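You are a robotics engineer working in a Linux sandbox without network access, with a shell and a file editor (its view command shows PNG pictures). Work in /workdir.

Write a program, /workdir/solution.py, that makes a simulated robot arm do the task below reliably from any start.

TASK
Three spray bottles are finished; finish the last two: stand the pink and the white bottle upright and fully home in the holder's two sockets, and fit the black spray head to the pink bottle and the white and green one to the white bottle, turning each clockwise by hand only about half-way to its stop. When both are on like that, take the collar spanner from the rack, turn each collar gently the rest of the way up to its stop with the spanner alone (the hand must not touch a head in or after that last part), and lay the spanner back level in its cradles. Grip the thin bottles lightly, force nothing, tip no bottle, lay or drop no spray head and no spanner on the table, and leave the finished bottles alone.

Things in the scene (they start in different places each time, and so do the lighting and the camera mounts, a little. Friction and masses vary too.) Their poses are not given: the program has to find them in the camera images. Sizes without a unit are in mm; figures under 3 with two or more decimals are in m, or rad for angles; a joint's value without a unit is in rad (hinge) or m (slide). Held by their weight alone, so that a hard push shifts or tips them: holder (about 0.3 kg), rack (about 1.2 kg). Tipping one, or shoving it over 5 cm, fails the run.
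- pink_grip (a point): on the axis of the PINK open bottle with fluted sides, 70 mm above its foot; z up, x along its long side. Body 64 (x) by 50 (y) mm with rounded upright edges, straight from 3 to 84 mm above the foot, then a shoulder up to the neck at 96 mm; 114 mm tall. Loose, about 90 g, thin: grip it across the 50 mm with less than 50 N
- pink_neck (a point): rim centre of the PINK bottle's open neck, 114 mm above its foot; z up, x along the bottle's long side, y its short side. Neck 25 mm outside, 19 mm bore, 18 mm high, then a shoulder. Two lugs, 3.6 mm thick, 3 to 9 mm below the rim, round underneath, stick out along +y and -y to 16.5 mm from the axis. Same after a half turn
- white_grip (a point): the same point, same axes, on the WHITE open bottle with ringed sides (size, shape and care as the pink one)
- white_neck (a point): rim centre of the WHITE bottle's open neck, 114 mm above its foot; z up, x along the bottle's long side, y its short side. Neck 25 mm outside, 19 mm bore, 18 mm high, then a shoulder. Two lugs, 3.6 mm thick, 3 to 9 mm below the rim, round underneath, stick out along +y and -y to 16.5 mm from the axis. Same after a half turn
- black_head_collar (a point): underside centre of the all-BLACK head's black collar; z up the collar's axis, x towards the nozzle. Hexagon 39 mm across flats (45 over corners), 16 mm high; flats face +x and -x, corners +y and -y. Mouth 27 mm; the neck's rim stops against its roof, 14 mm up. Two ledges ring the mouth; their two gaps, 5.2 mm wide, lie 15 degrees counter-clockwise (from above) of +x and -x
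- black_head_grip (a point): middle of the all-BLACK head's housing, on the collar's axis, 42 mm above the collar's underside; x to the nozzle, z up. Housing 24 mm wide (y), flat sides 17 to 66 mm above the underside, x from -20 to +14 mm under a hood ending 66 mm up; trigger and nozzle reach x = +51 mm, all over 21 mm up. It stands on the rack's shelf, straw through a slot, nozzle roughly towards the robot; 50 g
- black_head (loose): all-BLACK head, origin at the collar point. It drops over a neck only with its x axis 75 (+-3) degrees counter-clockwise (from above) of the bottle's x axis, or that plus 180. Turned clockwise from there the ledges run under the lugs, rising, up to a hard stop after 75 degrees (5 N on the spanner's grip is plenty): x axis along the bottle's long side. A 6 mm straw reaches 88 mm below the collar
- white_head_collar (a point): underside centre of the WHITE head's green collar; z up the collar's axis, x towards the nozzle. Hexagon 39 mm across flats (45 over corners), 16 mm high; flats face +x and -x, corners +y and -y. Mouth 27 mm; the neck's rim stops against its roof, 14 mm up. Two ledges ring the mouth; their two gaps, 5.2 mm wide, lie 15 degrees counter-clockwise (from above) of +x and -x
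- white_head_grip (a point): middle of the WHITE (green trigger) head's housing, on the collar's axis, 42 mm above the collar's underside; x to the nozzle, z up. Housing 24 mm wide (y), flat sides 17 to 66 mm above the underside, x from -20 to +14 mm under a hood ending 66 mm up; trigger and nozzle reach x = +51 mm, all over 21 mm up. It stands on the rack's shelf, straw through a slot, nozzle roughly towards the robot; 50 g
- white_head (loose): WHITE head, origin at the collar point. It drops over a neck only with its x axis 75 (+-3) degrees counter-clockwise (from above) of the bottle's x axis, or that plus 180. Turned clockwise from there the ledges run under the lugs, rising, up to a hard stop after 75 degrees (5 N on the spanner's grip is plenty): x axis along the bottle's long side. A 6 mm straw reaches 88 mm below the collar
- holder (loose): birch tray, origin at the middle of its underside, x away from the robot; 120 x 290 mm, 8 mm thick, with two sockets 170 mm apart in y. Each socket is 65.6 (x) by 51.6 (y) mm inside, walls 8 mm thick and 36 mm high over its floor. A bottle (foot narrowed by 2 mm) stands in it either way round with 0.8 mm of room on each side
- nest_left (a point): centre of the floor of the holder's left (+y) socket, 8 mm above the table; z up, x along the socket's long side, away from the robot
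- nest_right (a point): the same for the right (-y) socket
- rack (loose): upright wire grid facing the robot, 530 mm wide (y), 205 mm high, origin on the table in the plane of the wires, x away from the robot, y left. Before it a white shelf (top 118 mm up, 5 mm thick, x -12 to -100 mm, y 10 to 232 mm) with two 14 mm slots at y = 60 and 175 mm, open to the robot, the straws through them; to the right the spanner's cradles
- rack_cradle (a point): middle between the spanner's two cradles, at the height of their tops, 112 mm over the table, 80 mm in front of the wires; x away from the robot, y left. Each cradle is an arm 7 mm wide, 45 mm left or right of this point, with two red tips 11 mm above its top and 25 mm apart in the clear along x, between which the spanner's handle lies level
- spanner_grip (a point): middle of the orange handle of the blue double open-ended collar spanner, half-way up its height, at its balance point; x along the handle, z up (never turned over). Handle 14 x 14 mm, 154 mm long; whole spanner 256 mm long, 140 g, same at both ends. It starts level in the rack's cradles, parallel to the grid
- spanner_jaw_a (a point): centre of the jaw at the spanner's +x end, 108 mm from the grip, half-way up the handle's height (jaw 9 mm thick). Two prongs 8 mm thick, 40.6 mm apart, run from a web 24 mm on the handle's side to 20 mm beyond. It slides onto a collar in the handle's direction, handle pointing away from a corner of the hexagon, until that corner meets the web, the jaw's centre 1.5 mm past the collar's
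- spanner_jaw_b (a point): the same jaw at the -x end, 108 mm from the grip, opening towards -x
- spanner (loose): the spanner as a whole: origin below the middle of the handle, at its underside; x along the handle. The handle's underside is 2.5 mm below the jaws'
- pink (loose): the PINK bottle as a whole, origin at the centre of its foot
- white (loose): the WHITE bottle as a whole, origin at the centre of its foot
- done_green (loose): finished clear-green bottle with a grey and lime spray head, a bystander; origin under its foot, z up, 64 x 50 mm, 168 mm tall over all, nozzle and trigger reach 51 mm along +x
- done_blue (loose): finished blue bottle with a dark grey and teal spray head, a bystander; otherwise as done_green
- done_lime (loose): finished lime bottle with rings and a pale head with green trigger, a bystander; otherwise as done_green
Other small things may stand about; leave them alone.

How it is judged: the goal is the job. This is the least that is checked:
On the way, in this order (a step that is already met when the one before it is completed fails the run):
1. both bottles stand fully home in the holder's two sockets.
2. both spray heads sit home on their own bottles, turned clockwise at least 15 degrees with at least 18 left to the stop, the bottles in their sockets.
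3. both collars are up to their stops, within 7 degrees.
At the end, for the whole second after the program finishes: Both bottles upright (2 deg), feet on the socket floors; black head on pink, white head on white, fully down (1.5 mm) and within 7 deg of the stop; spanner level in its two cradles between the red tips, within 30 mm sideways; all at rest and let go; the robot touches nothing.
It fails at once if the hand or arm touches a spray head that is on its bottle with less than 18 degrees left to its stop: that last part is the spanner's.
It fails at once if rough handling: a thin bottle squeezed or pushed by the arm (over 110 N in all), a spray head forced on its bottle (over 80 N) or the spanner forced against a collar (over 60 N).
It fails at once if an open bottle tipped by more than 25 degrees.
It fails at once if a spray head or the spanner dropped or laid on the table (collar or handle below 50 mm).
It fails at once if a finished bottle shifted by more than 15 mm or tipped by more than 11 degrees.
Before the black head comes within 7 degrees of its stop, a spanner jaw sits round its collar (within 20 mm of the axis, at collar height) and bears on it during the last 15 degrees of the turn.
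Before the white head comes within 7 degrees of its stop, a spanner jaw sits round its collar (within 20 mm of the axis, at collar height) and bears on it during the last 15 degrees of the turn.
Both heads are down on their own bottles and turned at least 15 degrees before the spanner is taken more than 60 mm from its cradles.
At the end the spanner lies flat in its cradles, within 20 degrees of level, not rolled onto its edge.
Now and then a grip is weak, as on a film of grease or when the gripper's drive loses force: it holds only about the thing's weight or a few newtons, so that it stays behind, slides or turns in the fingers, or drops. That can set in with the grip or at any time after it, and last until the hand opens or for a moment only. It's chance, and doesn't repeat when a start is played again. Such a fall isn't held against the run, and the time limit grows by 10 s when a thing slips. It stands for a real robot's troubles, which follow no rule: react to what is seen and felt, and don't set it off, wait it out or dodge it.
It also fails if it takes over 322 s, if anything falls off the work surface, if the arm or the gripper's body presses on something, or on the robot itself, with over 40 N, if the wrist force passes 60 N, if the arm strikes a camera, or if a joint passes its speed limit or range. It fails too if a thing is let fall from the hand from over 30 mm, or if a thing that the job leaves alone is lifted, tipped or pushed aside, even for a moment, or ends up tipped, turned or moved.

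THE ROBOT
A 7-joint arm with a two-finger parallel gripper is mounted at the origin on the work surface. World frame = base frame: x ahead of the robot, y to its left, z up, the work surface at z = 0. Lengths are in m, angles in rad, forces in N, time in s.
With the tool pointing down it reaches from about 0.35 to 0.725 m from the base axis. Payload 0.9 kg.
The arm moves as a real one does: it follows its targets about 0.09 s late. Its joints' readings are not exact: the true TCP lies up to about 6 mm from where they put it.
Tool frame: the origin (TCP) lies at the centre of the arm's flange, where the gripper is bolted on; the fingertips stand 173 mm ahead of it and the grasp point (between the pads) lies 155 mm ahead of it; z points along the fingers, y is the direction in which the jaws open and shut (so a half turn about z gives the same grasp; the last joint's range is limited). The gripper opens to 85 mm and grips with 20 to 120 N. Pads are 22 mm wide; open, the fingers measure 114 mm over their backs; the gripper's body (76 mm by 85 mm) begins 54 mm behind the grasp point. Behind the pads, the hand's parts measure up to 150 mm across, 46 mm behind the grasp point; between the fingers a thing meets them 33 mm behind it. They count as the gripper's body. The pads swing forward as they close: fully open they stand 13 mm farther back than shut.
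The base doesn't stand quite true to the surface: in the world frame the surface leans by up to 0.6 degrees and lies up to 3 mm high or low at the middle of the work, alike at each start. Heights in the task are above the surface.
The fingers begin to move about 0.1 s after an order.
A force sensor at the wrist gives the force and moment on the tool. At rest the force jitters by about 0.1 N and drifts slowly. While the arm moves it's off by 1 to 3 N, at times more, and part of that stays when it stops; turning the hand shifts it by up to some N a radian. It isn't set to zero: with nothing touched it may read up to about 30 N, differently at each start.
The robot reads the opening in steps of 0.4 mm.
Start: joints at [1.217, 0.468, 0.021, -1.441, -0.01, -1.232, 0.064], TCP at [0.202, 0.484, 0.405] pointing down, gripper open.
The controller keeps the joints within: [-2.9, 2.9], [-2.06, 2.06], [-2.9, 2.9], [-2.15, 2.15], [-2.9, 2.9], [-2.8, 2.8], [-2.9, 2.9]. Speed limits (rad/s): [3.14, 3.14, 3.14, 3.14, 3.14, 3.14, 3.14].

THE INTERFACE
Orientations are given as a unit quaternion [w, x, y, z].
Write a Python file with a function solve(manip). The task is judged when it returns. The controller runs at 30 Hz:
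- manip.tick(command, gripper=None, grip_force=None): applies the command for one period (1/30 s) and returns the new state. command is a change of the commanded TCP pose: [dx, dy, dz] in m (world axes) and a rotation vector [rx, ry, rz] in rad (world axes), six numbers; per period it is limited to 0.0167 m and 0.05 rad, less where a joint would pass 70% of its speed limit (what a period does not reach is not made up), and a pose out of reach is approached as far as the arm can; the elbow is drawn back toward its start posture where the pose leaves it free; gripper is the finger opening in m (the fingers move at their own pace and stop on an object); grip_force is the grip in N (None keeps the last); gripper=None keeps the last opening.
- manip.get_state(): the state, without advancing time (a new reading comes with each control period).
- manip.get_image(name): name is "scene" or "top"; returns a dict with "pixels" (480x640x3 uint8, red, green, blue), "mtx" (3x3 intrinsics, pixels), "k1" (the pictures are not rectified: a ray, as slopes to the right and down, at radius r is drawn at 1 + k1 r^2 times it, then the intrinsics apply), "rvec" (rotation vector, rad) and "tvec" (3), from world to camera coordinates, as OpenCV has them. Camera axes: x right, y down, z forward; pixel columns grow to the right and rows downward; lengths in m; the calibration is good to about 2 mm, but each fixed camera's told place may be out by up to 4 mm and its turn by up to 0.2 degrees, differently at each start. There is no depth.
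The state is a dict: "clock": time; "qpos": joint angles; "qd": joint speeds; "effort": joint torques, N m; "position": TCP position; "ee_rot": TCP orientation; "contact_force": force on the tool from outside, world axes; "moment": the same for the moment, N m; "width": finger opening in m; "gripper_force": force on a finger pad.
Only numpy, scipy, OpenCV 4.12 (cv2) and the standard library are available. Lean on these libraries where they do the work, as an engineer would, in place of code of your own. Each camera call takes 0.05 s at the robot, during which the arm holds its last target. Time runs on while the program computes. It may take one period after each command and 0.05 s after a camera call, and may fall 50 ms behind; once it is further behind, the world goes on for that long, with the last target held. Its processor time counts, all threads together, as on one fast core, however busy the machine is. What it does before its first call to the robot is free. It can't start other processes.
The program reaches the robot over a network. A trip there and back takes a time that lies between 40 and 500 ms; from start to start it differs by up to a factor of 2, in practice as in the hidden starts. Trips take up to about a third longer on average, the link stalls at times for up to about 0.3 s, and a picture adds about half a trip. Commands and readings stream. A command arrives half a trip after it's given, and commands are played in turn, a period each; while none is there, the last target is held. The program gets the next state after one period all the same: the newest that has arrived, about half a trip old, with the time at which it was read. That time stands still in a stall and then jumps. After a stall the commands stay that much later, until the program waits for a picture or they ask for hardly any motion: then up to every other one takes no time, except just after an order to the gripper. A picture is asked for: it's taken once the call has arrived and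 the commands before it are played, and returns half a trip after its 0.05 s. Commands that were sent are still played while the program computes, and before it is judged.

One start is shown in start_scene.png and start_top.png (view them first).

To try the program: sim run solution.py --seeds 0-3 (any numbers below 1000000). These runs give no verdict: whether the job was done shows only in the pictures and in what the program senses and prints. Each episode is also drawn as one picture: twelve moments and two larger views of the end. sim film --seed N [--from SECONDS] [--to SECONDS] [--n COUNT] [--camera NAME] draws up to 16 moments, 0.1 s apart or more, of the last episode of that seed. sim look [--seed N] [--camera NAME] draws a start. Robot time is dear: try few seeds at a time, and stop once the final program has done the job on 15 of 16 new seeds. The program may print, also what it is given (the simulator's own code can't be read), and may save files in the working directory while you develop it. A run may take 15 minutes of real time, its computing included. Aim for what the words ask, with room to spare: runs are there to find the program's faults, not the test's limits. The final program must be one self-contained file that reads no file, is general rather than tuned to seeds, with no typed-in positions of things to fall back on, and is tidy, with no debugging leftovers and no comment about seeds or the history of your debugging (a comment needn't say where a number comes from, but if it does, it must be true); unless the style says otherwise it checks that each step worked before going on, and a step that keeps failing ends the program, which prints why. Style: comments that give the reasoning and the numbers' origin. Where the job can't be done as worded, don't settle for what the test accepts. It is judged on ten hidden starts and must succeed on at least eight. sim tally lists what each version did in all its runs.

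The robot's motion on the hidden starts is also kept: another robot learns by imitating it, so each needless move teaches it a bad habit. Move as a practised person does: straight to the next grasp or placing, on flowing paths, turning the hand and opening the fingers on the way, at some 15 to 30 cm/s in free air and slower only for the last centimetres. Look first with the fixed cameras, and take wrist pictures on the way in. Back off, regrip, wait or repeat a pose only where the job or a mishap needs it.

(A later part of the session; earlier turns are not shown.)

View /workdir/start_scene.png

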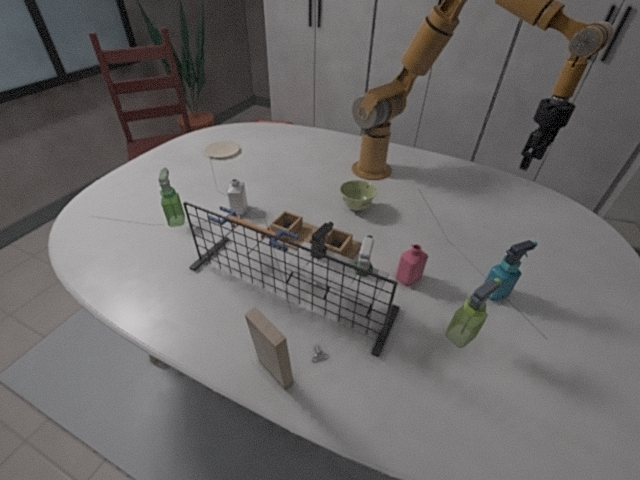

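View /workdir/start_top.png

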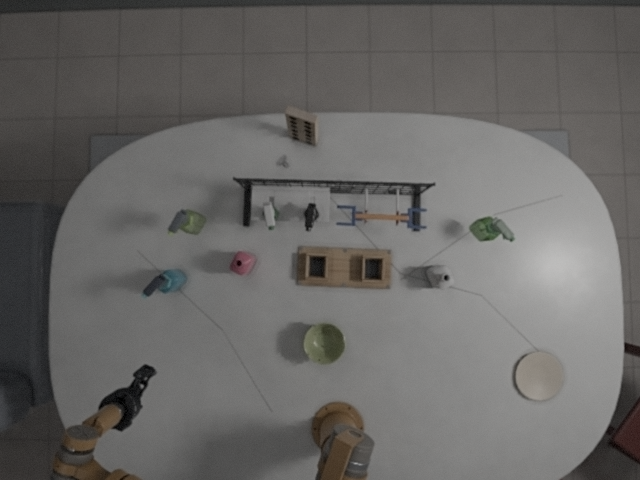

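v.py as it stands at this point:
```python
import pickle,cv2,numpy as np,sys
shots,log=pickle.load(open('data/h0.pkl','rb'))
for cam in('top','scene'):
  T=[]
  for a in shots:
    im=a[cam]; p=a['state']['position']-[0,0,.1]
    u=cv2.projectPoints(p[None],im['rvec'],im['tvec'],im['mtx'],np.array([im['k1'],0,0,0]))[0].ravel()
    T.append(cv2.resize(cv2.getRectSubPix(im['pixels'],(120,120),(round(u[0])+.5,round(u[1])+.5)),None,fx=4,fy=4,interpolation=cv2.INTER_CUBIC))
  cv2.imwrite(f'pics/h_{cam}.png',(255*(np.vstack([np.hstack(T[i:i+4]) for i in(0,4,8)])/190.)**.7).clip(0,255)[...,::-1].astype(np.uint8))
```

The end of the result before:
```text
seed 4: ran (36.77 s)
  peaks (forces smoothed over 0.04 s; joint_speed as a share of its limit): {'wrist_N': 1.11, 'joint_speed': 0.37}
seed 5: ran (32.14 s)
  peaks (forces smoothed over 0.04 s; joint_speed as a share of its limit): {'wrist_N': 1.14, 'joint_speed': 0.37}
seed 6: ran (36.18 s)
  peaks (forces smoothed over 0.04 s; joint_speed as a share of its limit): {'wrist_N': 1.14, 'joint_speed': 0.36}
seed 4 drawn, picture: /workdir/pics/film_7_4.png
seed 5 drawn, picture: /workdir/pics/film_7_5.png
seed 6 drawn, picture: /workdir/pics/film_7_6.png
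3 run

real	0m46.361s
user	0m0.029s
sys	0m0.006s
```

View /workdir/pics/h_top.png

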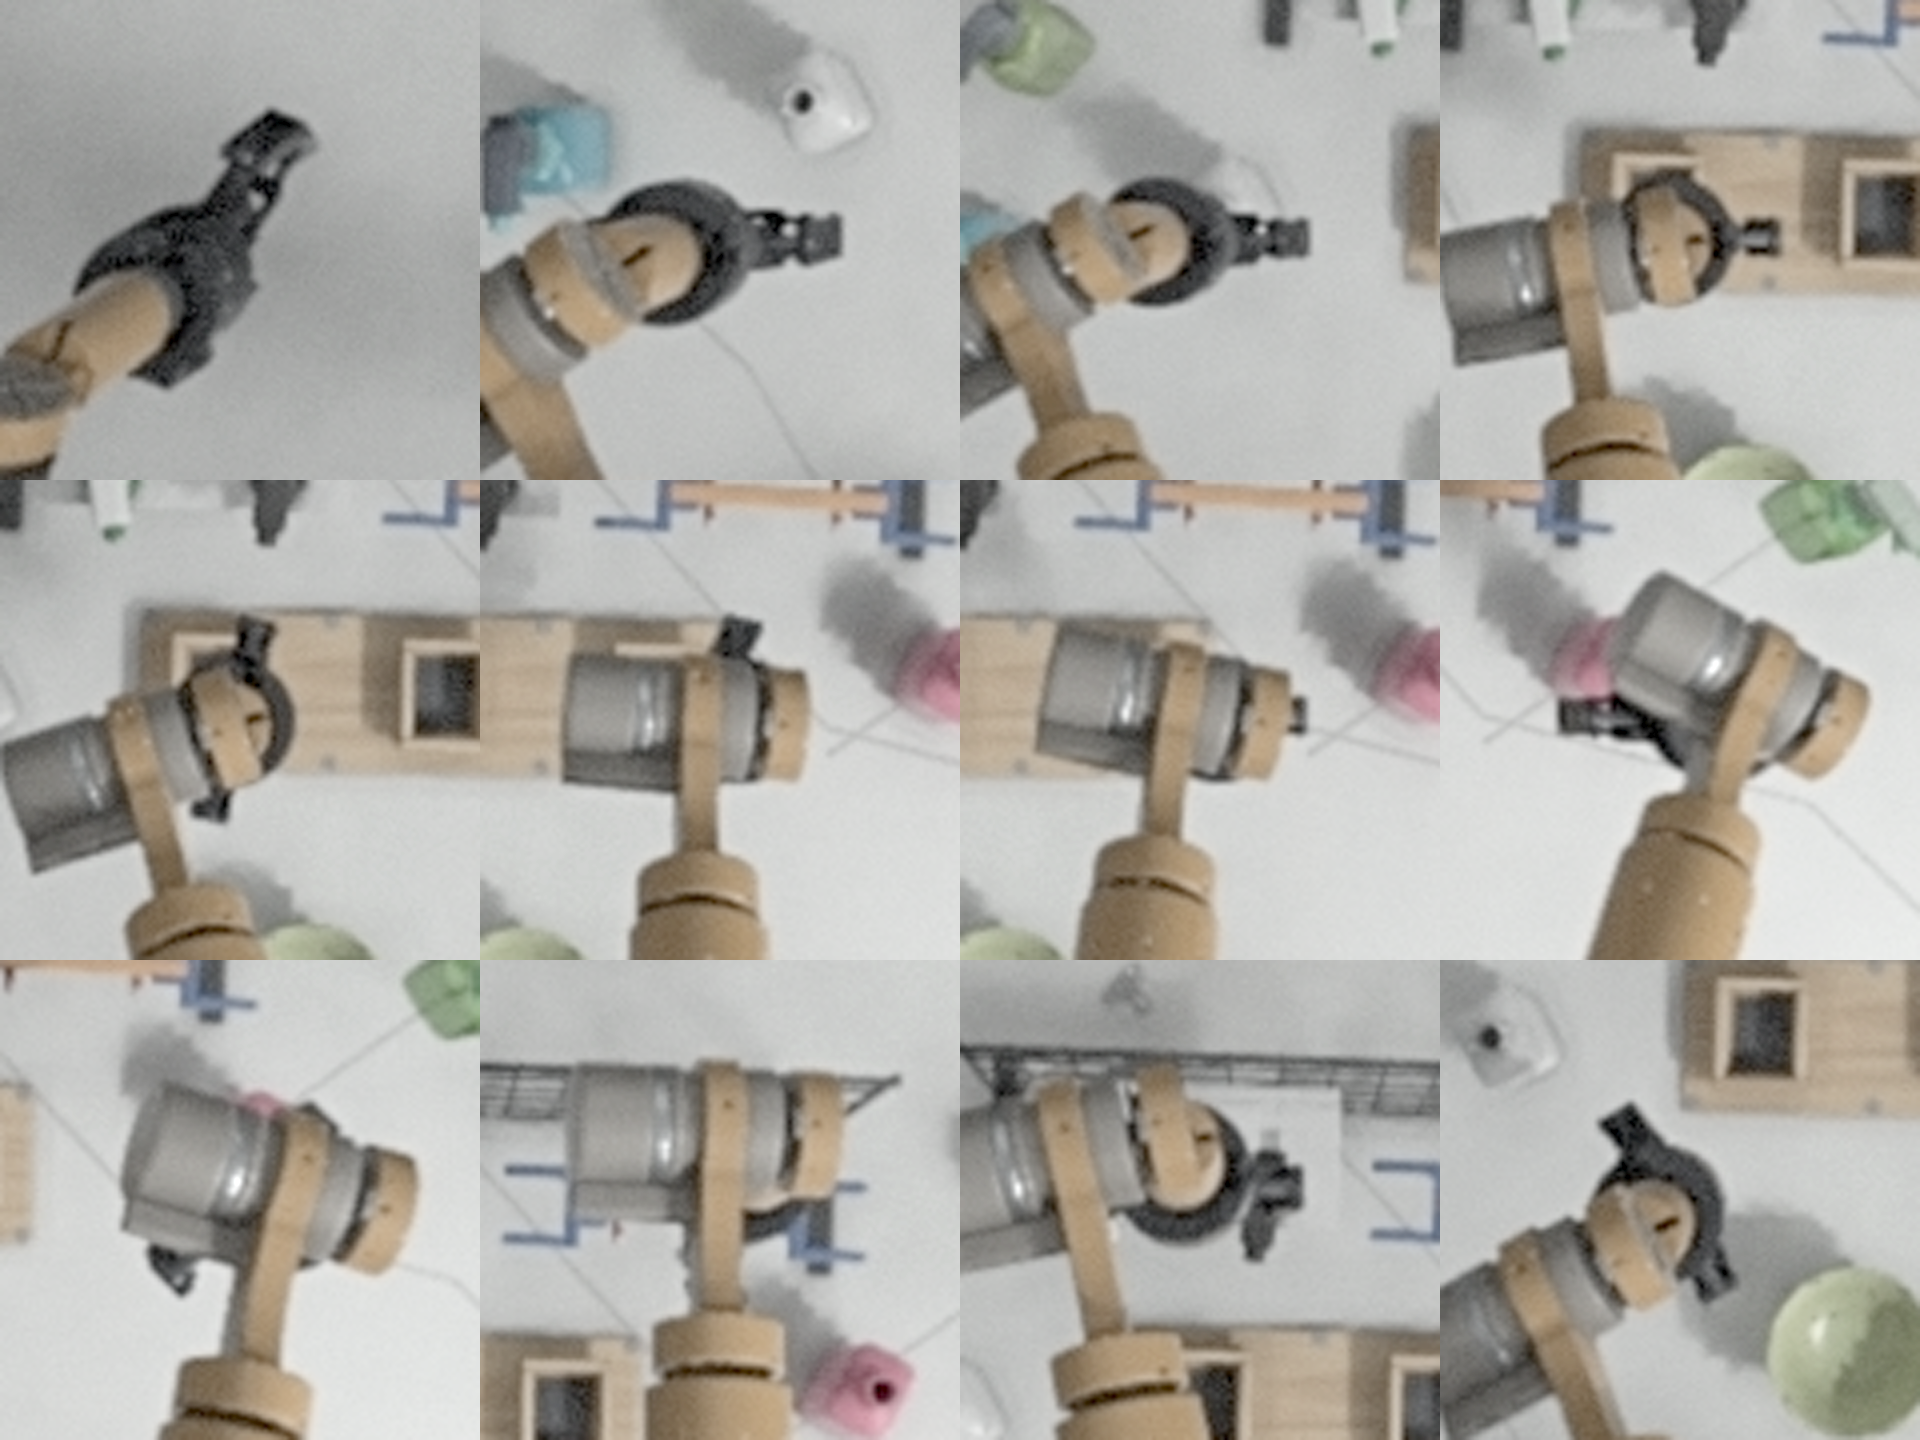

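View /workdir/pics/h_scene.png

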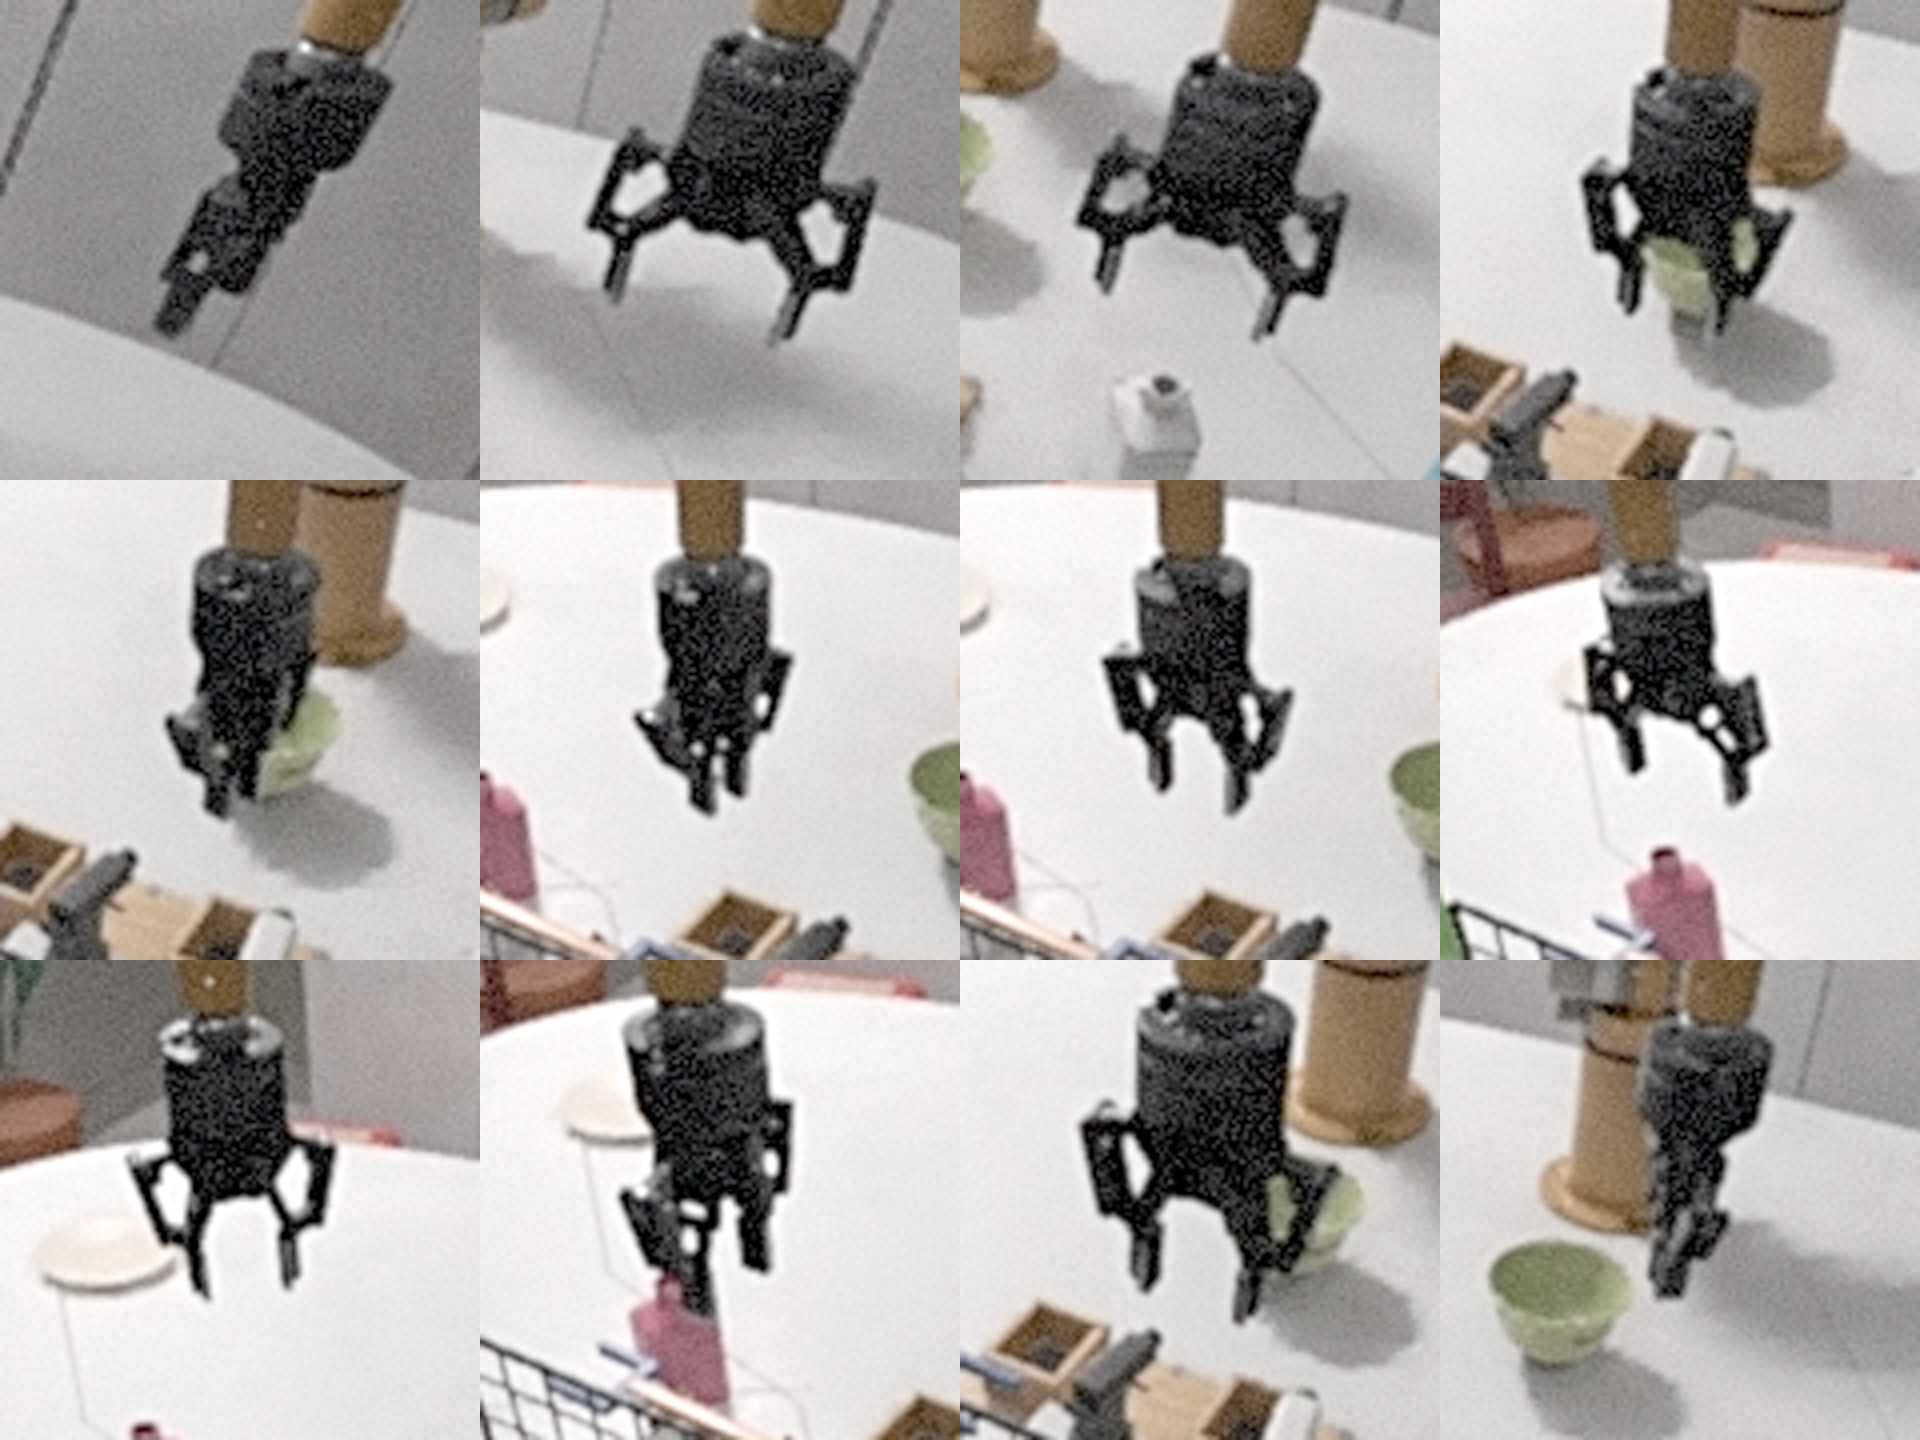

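```bash
cd /workdir; cat > plot.py <<'E'
import numpy as np,cv2
def plot(fn,t,panels,W=1800,H=220):
    out=[]
    cols=[(0,0,255),(0,160,0),(255,0,0),(0,0,0),(200,0,200),(0,160,200),(150,150,0)]
    for name,Y in panels:
        Y=np.array(Y,float).reshape(len(t),-1); im=np.full((H,W,3),255,np.uint8)
        lo,hi=np.nanmin(Y),np.nanmax(Y); hi+=1e-9
        def nice(r,n):
            s=10**np.floor(np.log10(r/n)); return s*min(m for m in(1,2,5,10) if r/(s*m)<=n)
        X=lambda a:(60+(a-t[0])/(t[-1]-t[0])*(W-70)); V=lambda a:(H-15-(a-lo)/(hi-lo)*(H-30))
        st=nice(hi-lo,8)
        for v in np.arange(np.ceil(lo/st)*st,hi,st):
            cv2.line(im,(60,int(V(v))),(W,int(V(v))),(220,220,220)); cv2.putText(im,f'{v:.4g}' if abs(v)>1e-9 else '0',(2,int(V(v))+4),0,.42,(0,0,0))
        st=nice(t[-1]-t[0],30)
        for v in np.arange(np.ceil(t[0]/st)*st,t[-1],st):
            cv2.line(im,(int(X(v)),0),(int(X(v)),H),(220,220,220)); cv2.putText(im,f'{v:.4g}',(int(X(v)),H-2),0,.4,(0,0,0))
        for k in range(Y.shape[1]):
            cv2.polylines(im,[(np.c_[X(np.array(t)),V(Y[:,k])]*16).astype(np.int32)],False,cols[k%7],1,cv2.LINE_AA,4)
        cv2.putText(im,name,(70,14),0,.5,(0,0,0)); out.append(im)
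    cv2.imwrite(fn,np.vstack(out))
E
cat > v.py <<'E'
import pickle,cv2,numpy as np,sys
from plot import plot
from scipy.spatial.transform import Rotation as Rot
from scipy.optimize import least_squares
np.set_printoptions(precision=4,suppress=True,linewidth=150)
shots,log=pickle.load(open('data/h0.pkl','rb'))
t=[s['clock'] for p,s in log]
g=lambda k:np.array([s[k] for p,s in log])
P=np.array([p for p,s in log])
plot('pics/p.png',t,[('pos',g('position')),('err',np.clip(1e3*(g('position')-P),-3,3)),('F',g('contact_force')-g('contact_force')[0]),('M',g('moment')-g('moment')[0]),('q',g('qpos')),('w',g('width')),('dt',np.diff(t,prepend=t[0]).clip(0,.3))])
for a in shots: print(a['state']['qpos'],a['state']['position'],a['state']['ee_rot'],a['state']['width'])
# product-of-exponentials fit
Q=g('qpos');X=g('position');Rr=Rot.from_quat(g('ee_rot')[:,[1,2,3,0]])
import itertools
best=[]
for sg in itertools.product([1,-1],repeat=7):
    R=Rot.identity()
    for i in range(7): R=R*Rot.from_rotvec(np.outer(Q[::30,i]*sg[i],[0,0,1] if i%2==0 else [0,1,0]))
    D=R.inv()*Rr[::30]; best.append(((D*D[0].inv()).magnitude().max(),sg,D[0].as_rotvec()))
best.sort(key=lambda a:a[0]);print(best[:3])
sg=best[0][1]
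R=Rot.identity(len(Q));A=[R.as_matrix()]
for i in range(7): R=R*Rot.from_rotvec(np.outer(Q[:,i]*sg[i],[0,0,1] if i%2==0 else [0,1,0]));A.append(R.as_matrix())
A=np.concatenate(A,2).reshape(-1,24)
x=np.linalg.lstsq(A,X.ravel(),rcond=1e-5)[0];print(x.reshape(8,3),np.abs(A@x-X.ravel()).max())
E
python3 v.py
```

View /workdir/pics/p.png

```text
[ 1.2174  0.4691  0.0205 -1.4413 -0.0097 -1.232   0.0644] [0.2024 0.4845 0.4043] [ 0.0001  0.8323  0.5543 -0.0003] 0.085417
[ 0.7993  0.4933 -0.1913 -1.4242  0.0946 -1.2324  0.5997] [0.4201 0.3    0.4056] [ 0.0002  1.     -0.0001  0.0006] 0.08504400000000001
[ 0.6434  0.6421 -0.1034 -1.4392  0.07   -1.0617  0.5268] [0.4803 0.2804 0.3158] [-0.0003  1.      0.0001  0.0011] 0.08504400000000001
[ 0.3081  0.5113 -0.1055 -1.6769  0.0628 -0.9554  0.1804] [0.4801 0.0851 0.3156] [-0.      1.     -0.0001  0.0007] 0.049982
[ 0.1421  0.4676  0.1312 -1.7317 -0.0713 -0.9456 -1.0077] [0.4801 0.0851 0.3156] [-0.0003  0.7933  0.6088  0.0009] 0.023872
[-0.1433  0.4825  0.0395 -1.7101 -0.0208 -0.9491 -1.4046] [ 0.4801 -0.0849  0.3156] [-0.0004  0.7934  0.6087  0.0006] 0.023872
[ 0.0205  0.5343 -0.2002 -1.6548  0.1238 -0.9636 -0.2224] [ 0.4801 -0.085   0.3156] [ 0.0001  1.     -0.0001  0.0006] 0.049982
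[-0.4252  0.6242 -0.095  -1.4726  0.0647 -1.0464 -0.5344] [ 0.4706 -0.2801  0.3153] [0.0001 1.     0.0001 0.0008] 0.08504400000000001
[-0.3993  0.4267  0.0797 -1.5015 -0.0341 -1.2138 -1.0997] [ 0.47   -0.1999  0.4057] [-0.0001  0.9239  0.3827  0.0007] 0.049982
[-0.2919  0.692   0.2677 -1.0757 -0.1708 -1.3945 -1.6239] [ 0.6201 -0.1299  0.3955] [-0.0006  0.7071  0.7072  0.0005] 0.049982
[ 0.2109  0.7149 -0.0093 -1.0128  0.0056 -1.413   0.2037] [0.6201 0.1    0.4055] [ 0.0002  1.     -0.0001  0.0005] 0.049982
[ 0.2966  0.2953  0.1657 -1.8645 -0.056  -0.9862 -1.6079] [0.4    0.1501 0.3556] [-0.0005  0.4999  0.8661  0.0005] 0.014174
[(np.float64(7.003975006394581e-16), (1, 1, 1, -1, 1, -1, 1), array([ 0.    , -0.    ,  3.1411])), (np.float64(0.00993127675890147), (1, -1, 1, 1, 1, 1, 1), array([0.0021, 0.0002, 3.1411])), (np.float64(0.3672147405870769), (1, 1, 1, -1, -1, -1, 1), array([-0.0018, -0.0286,  3.1345]))]
[[ 0.     -0.      0.1274]
 [-0.      0.0353  0.1274]
 [ 0.      0.0354  0.2204]
 [ 0.     -0.0281  0.2204]
 [ 0.     -0.0281  0.1716]
 [-0.     -0.0218  0.1716]
 [-0.     -0.0218  0.0645]
 [ 0.      0.      0.0645]] 1.609823385706477e-15
```

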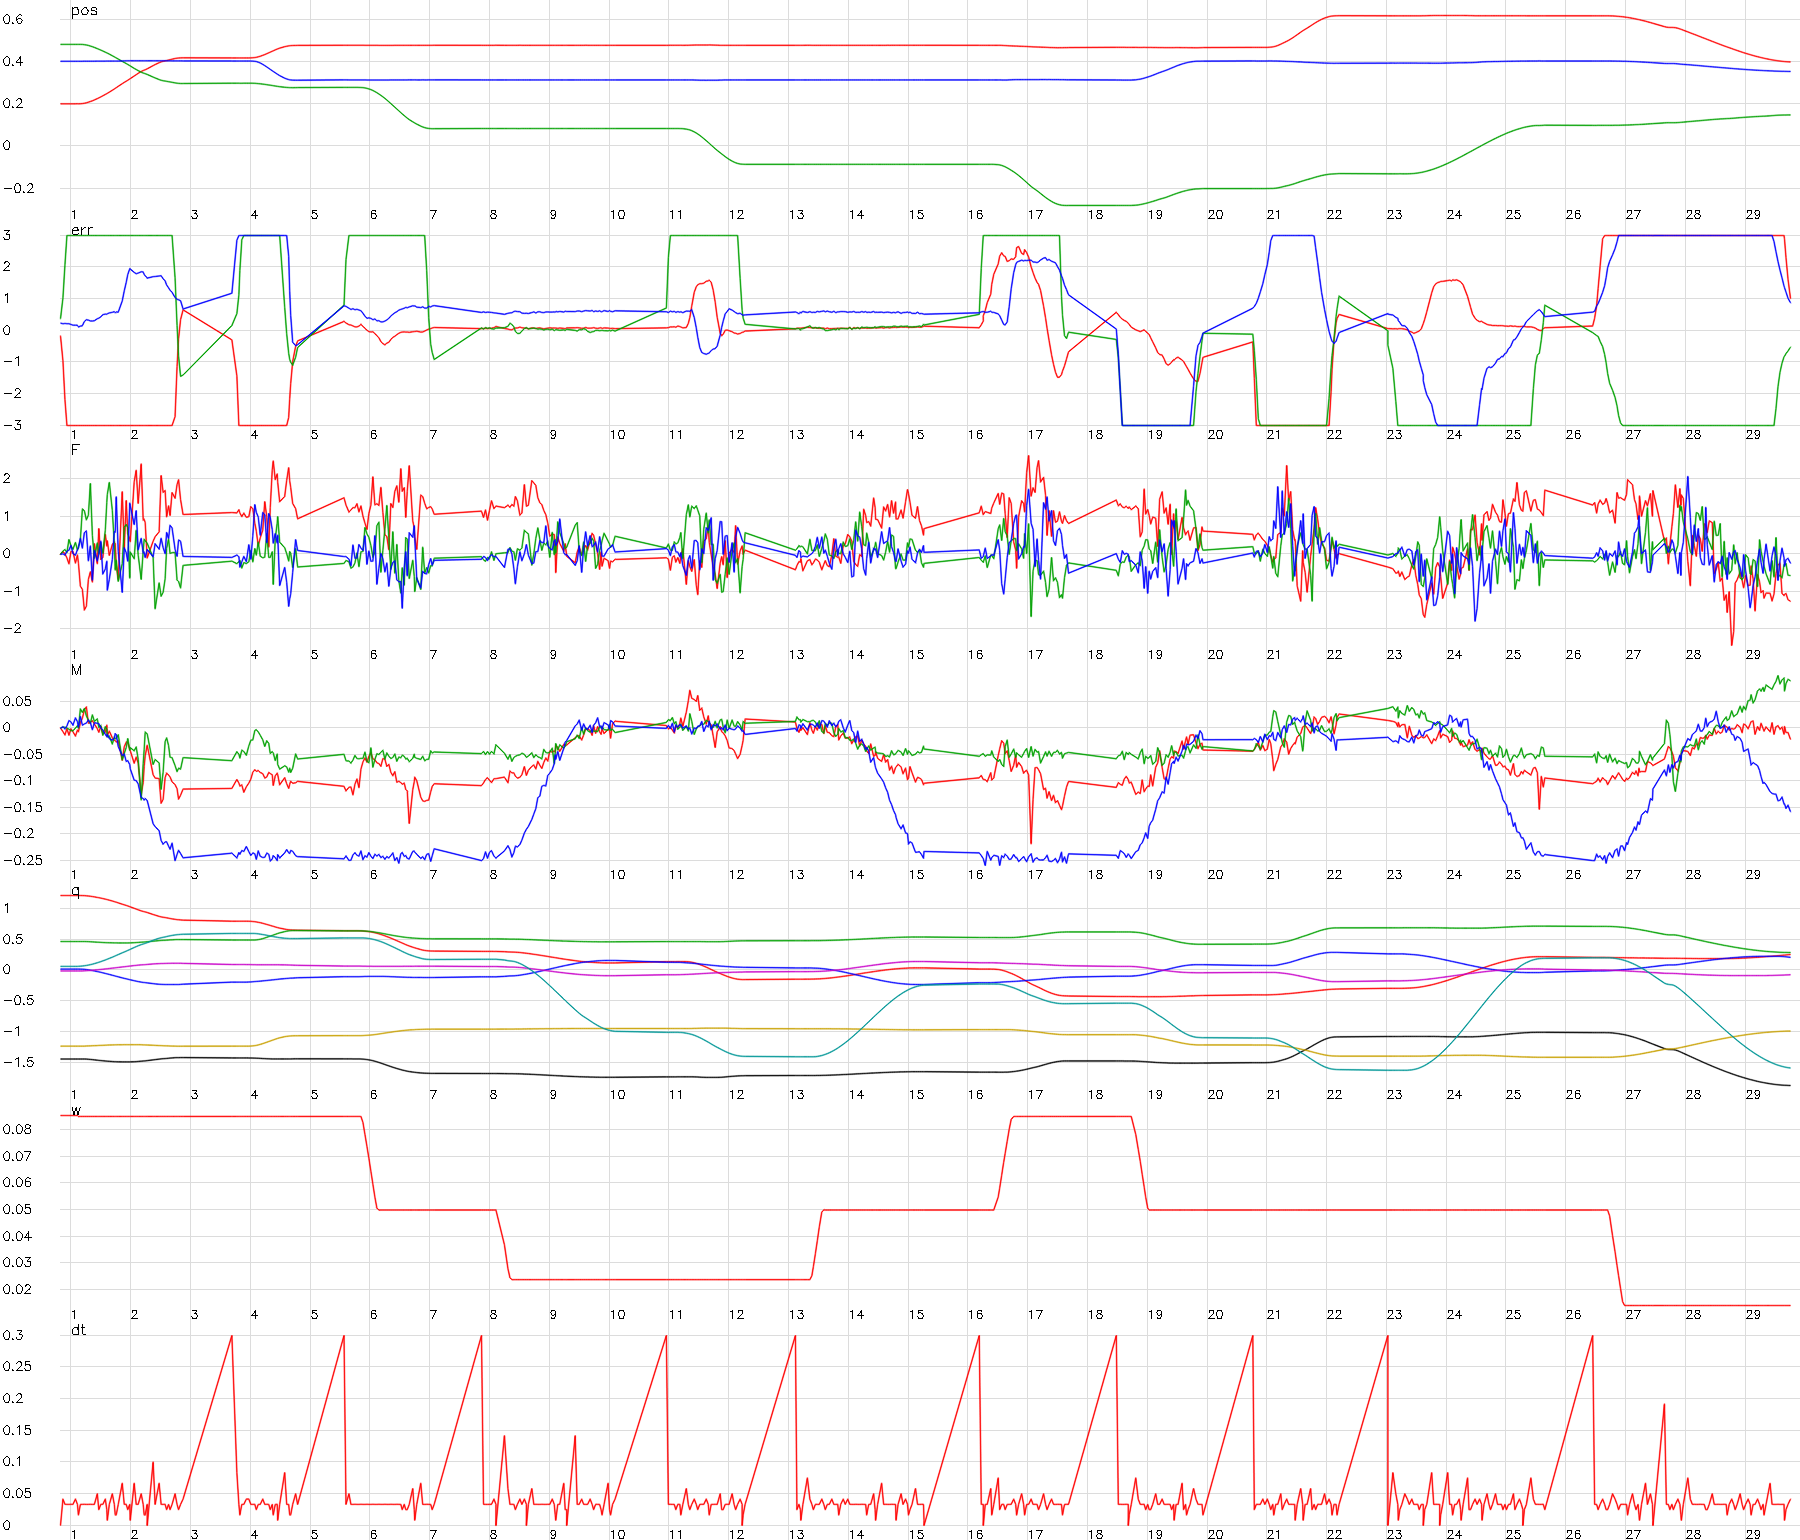

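```bash
cd /workdir; cat > v.py <<'E'
import pickle,cv2,numpy as np
from scipy.optimize import least_squares
T=[];S=[]
for f in ['cap0','cap1','cap2','cap3']:
    d=pickle.load(open(f'data/{f}.pkl','rb'))
    t=np.mean([im['pixels'] for n,im in d if n=='top'],0); s=np.mean([im['pixels'] for n,im in d if n=='scene'],0)
    for lst,img,im,sz in((T,t,d[0][1],(72,44)),(S,s,d[1][1],(72,62))):
        u=cv2.projectPoints(np.array([[.645,.11,.16]]),im['rvec'],im['tvec'],im['mtx'],np.array([im['k1'],0,0,0]))[0].ravel().astype(int)
        c=img[u[1]-sz[1]//2:u[1]+sz[1]//2,u[0]-45:u[0]+45]
        lst.append(cv2.resize(c,None,fx=10,fy=10,interpolation=cv2.INTER_LANCZOS4))
im=np.vstack([np.hstack(T[:2]),np.hstack(T[2:]),np.hstack(S[:2]),np.hstack(S[2:])])
cv2.imwrite('pics/p.png',(255*(im.clip(0,255)/190.)**.7).clip(0,255)[...,::-1].astype(np.uint8))
E
python3 v.py
```

View /workdir/pics/p.png

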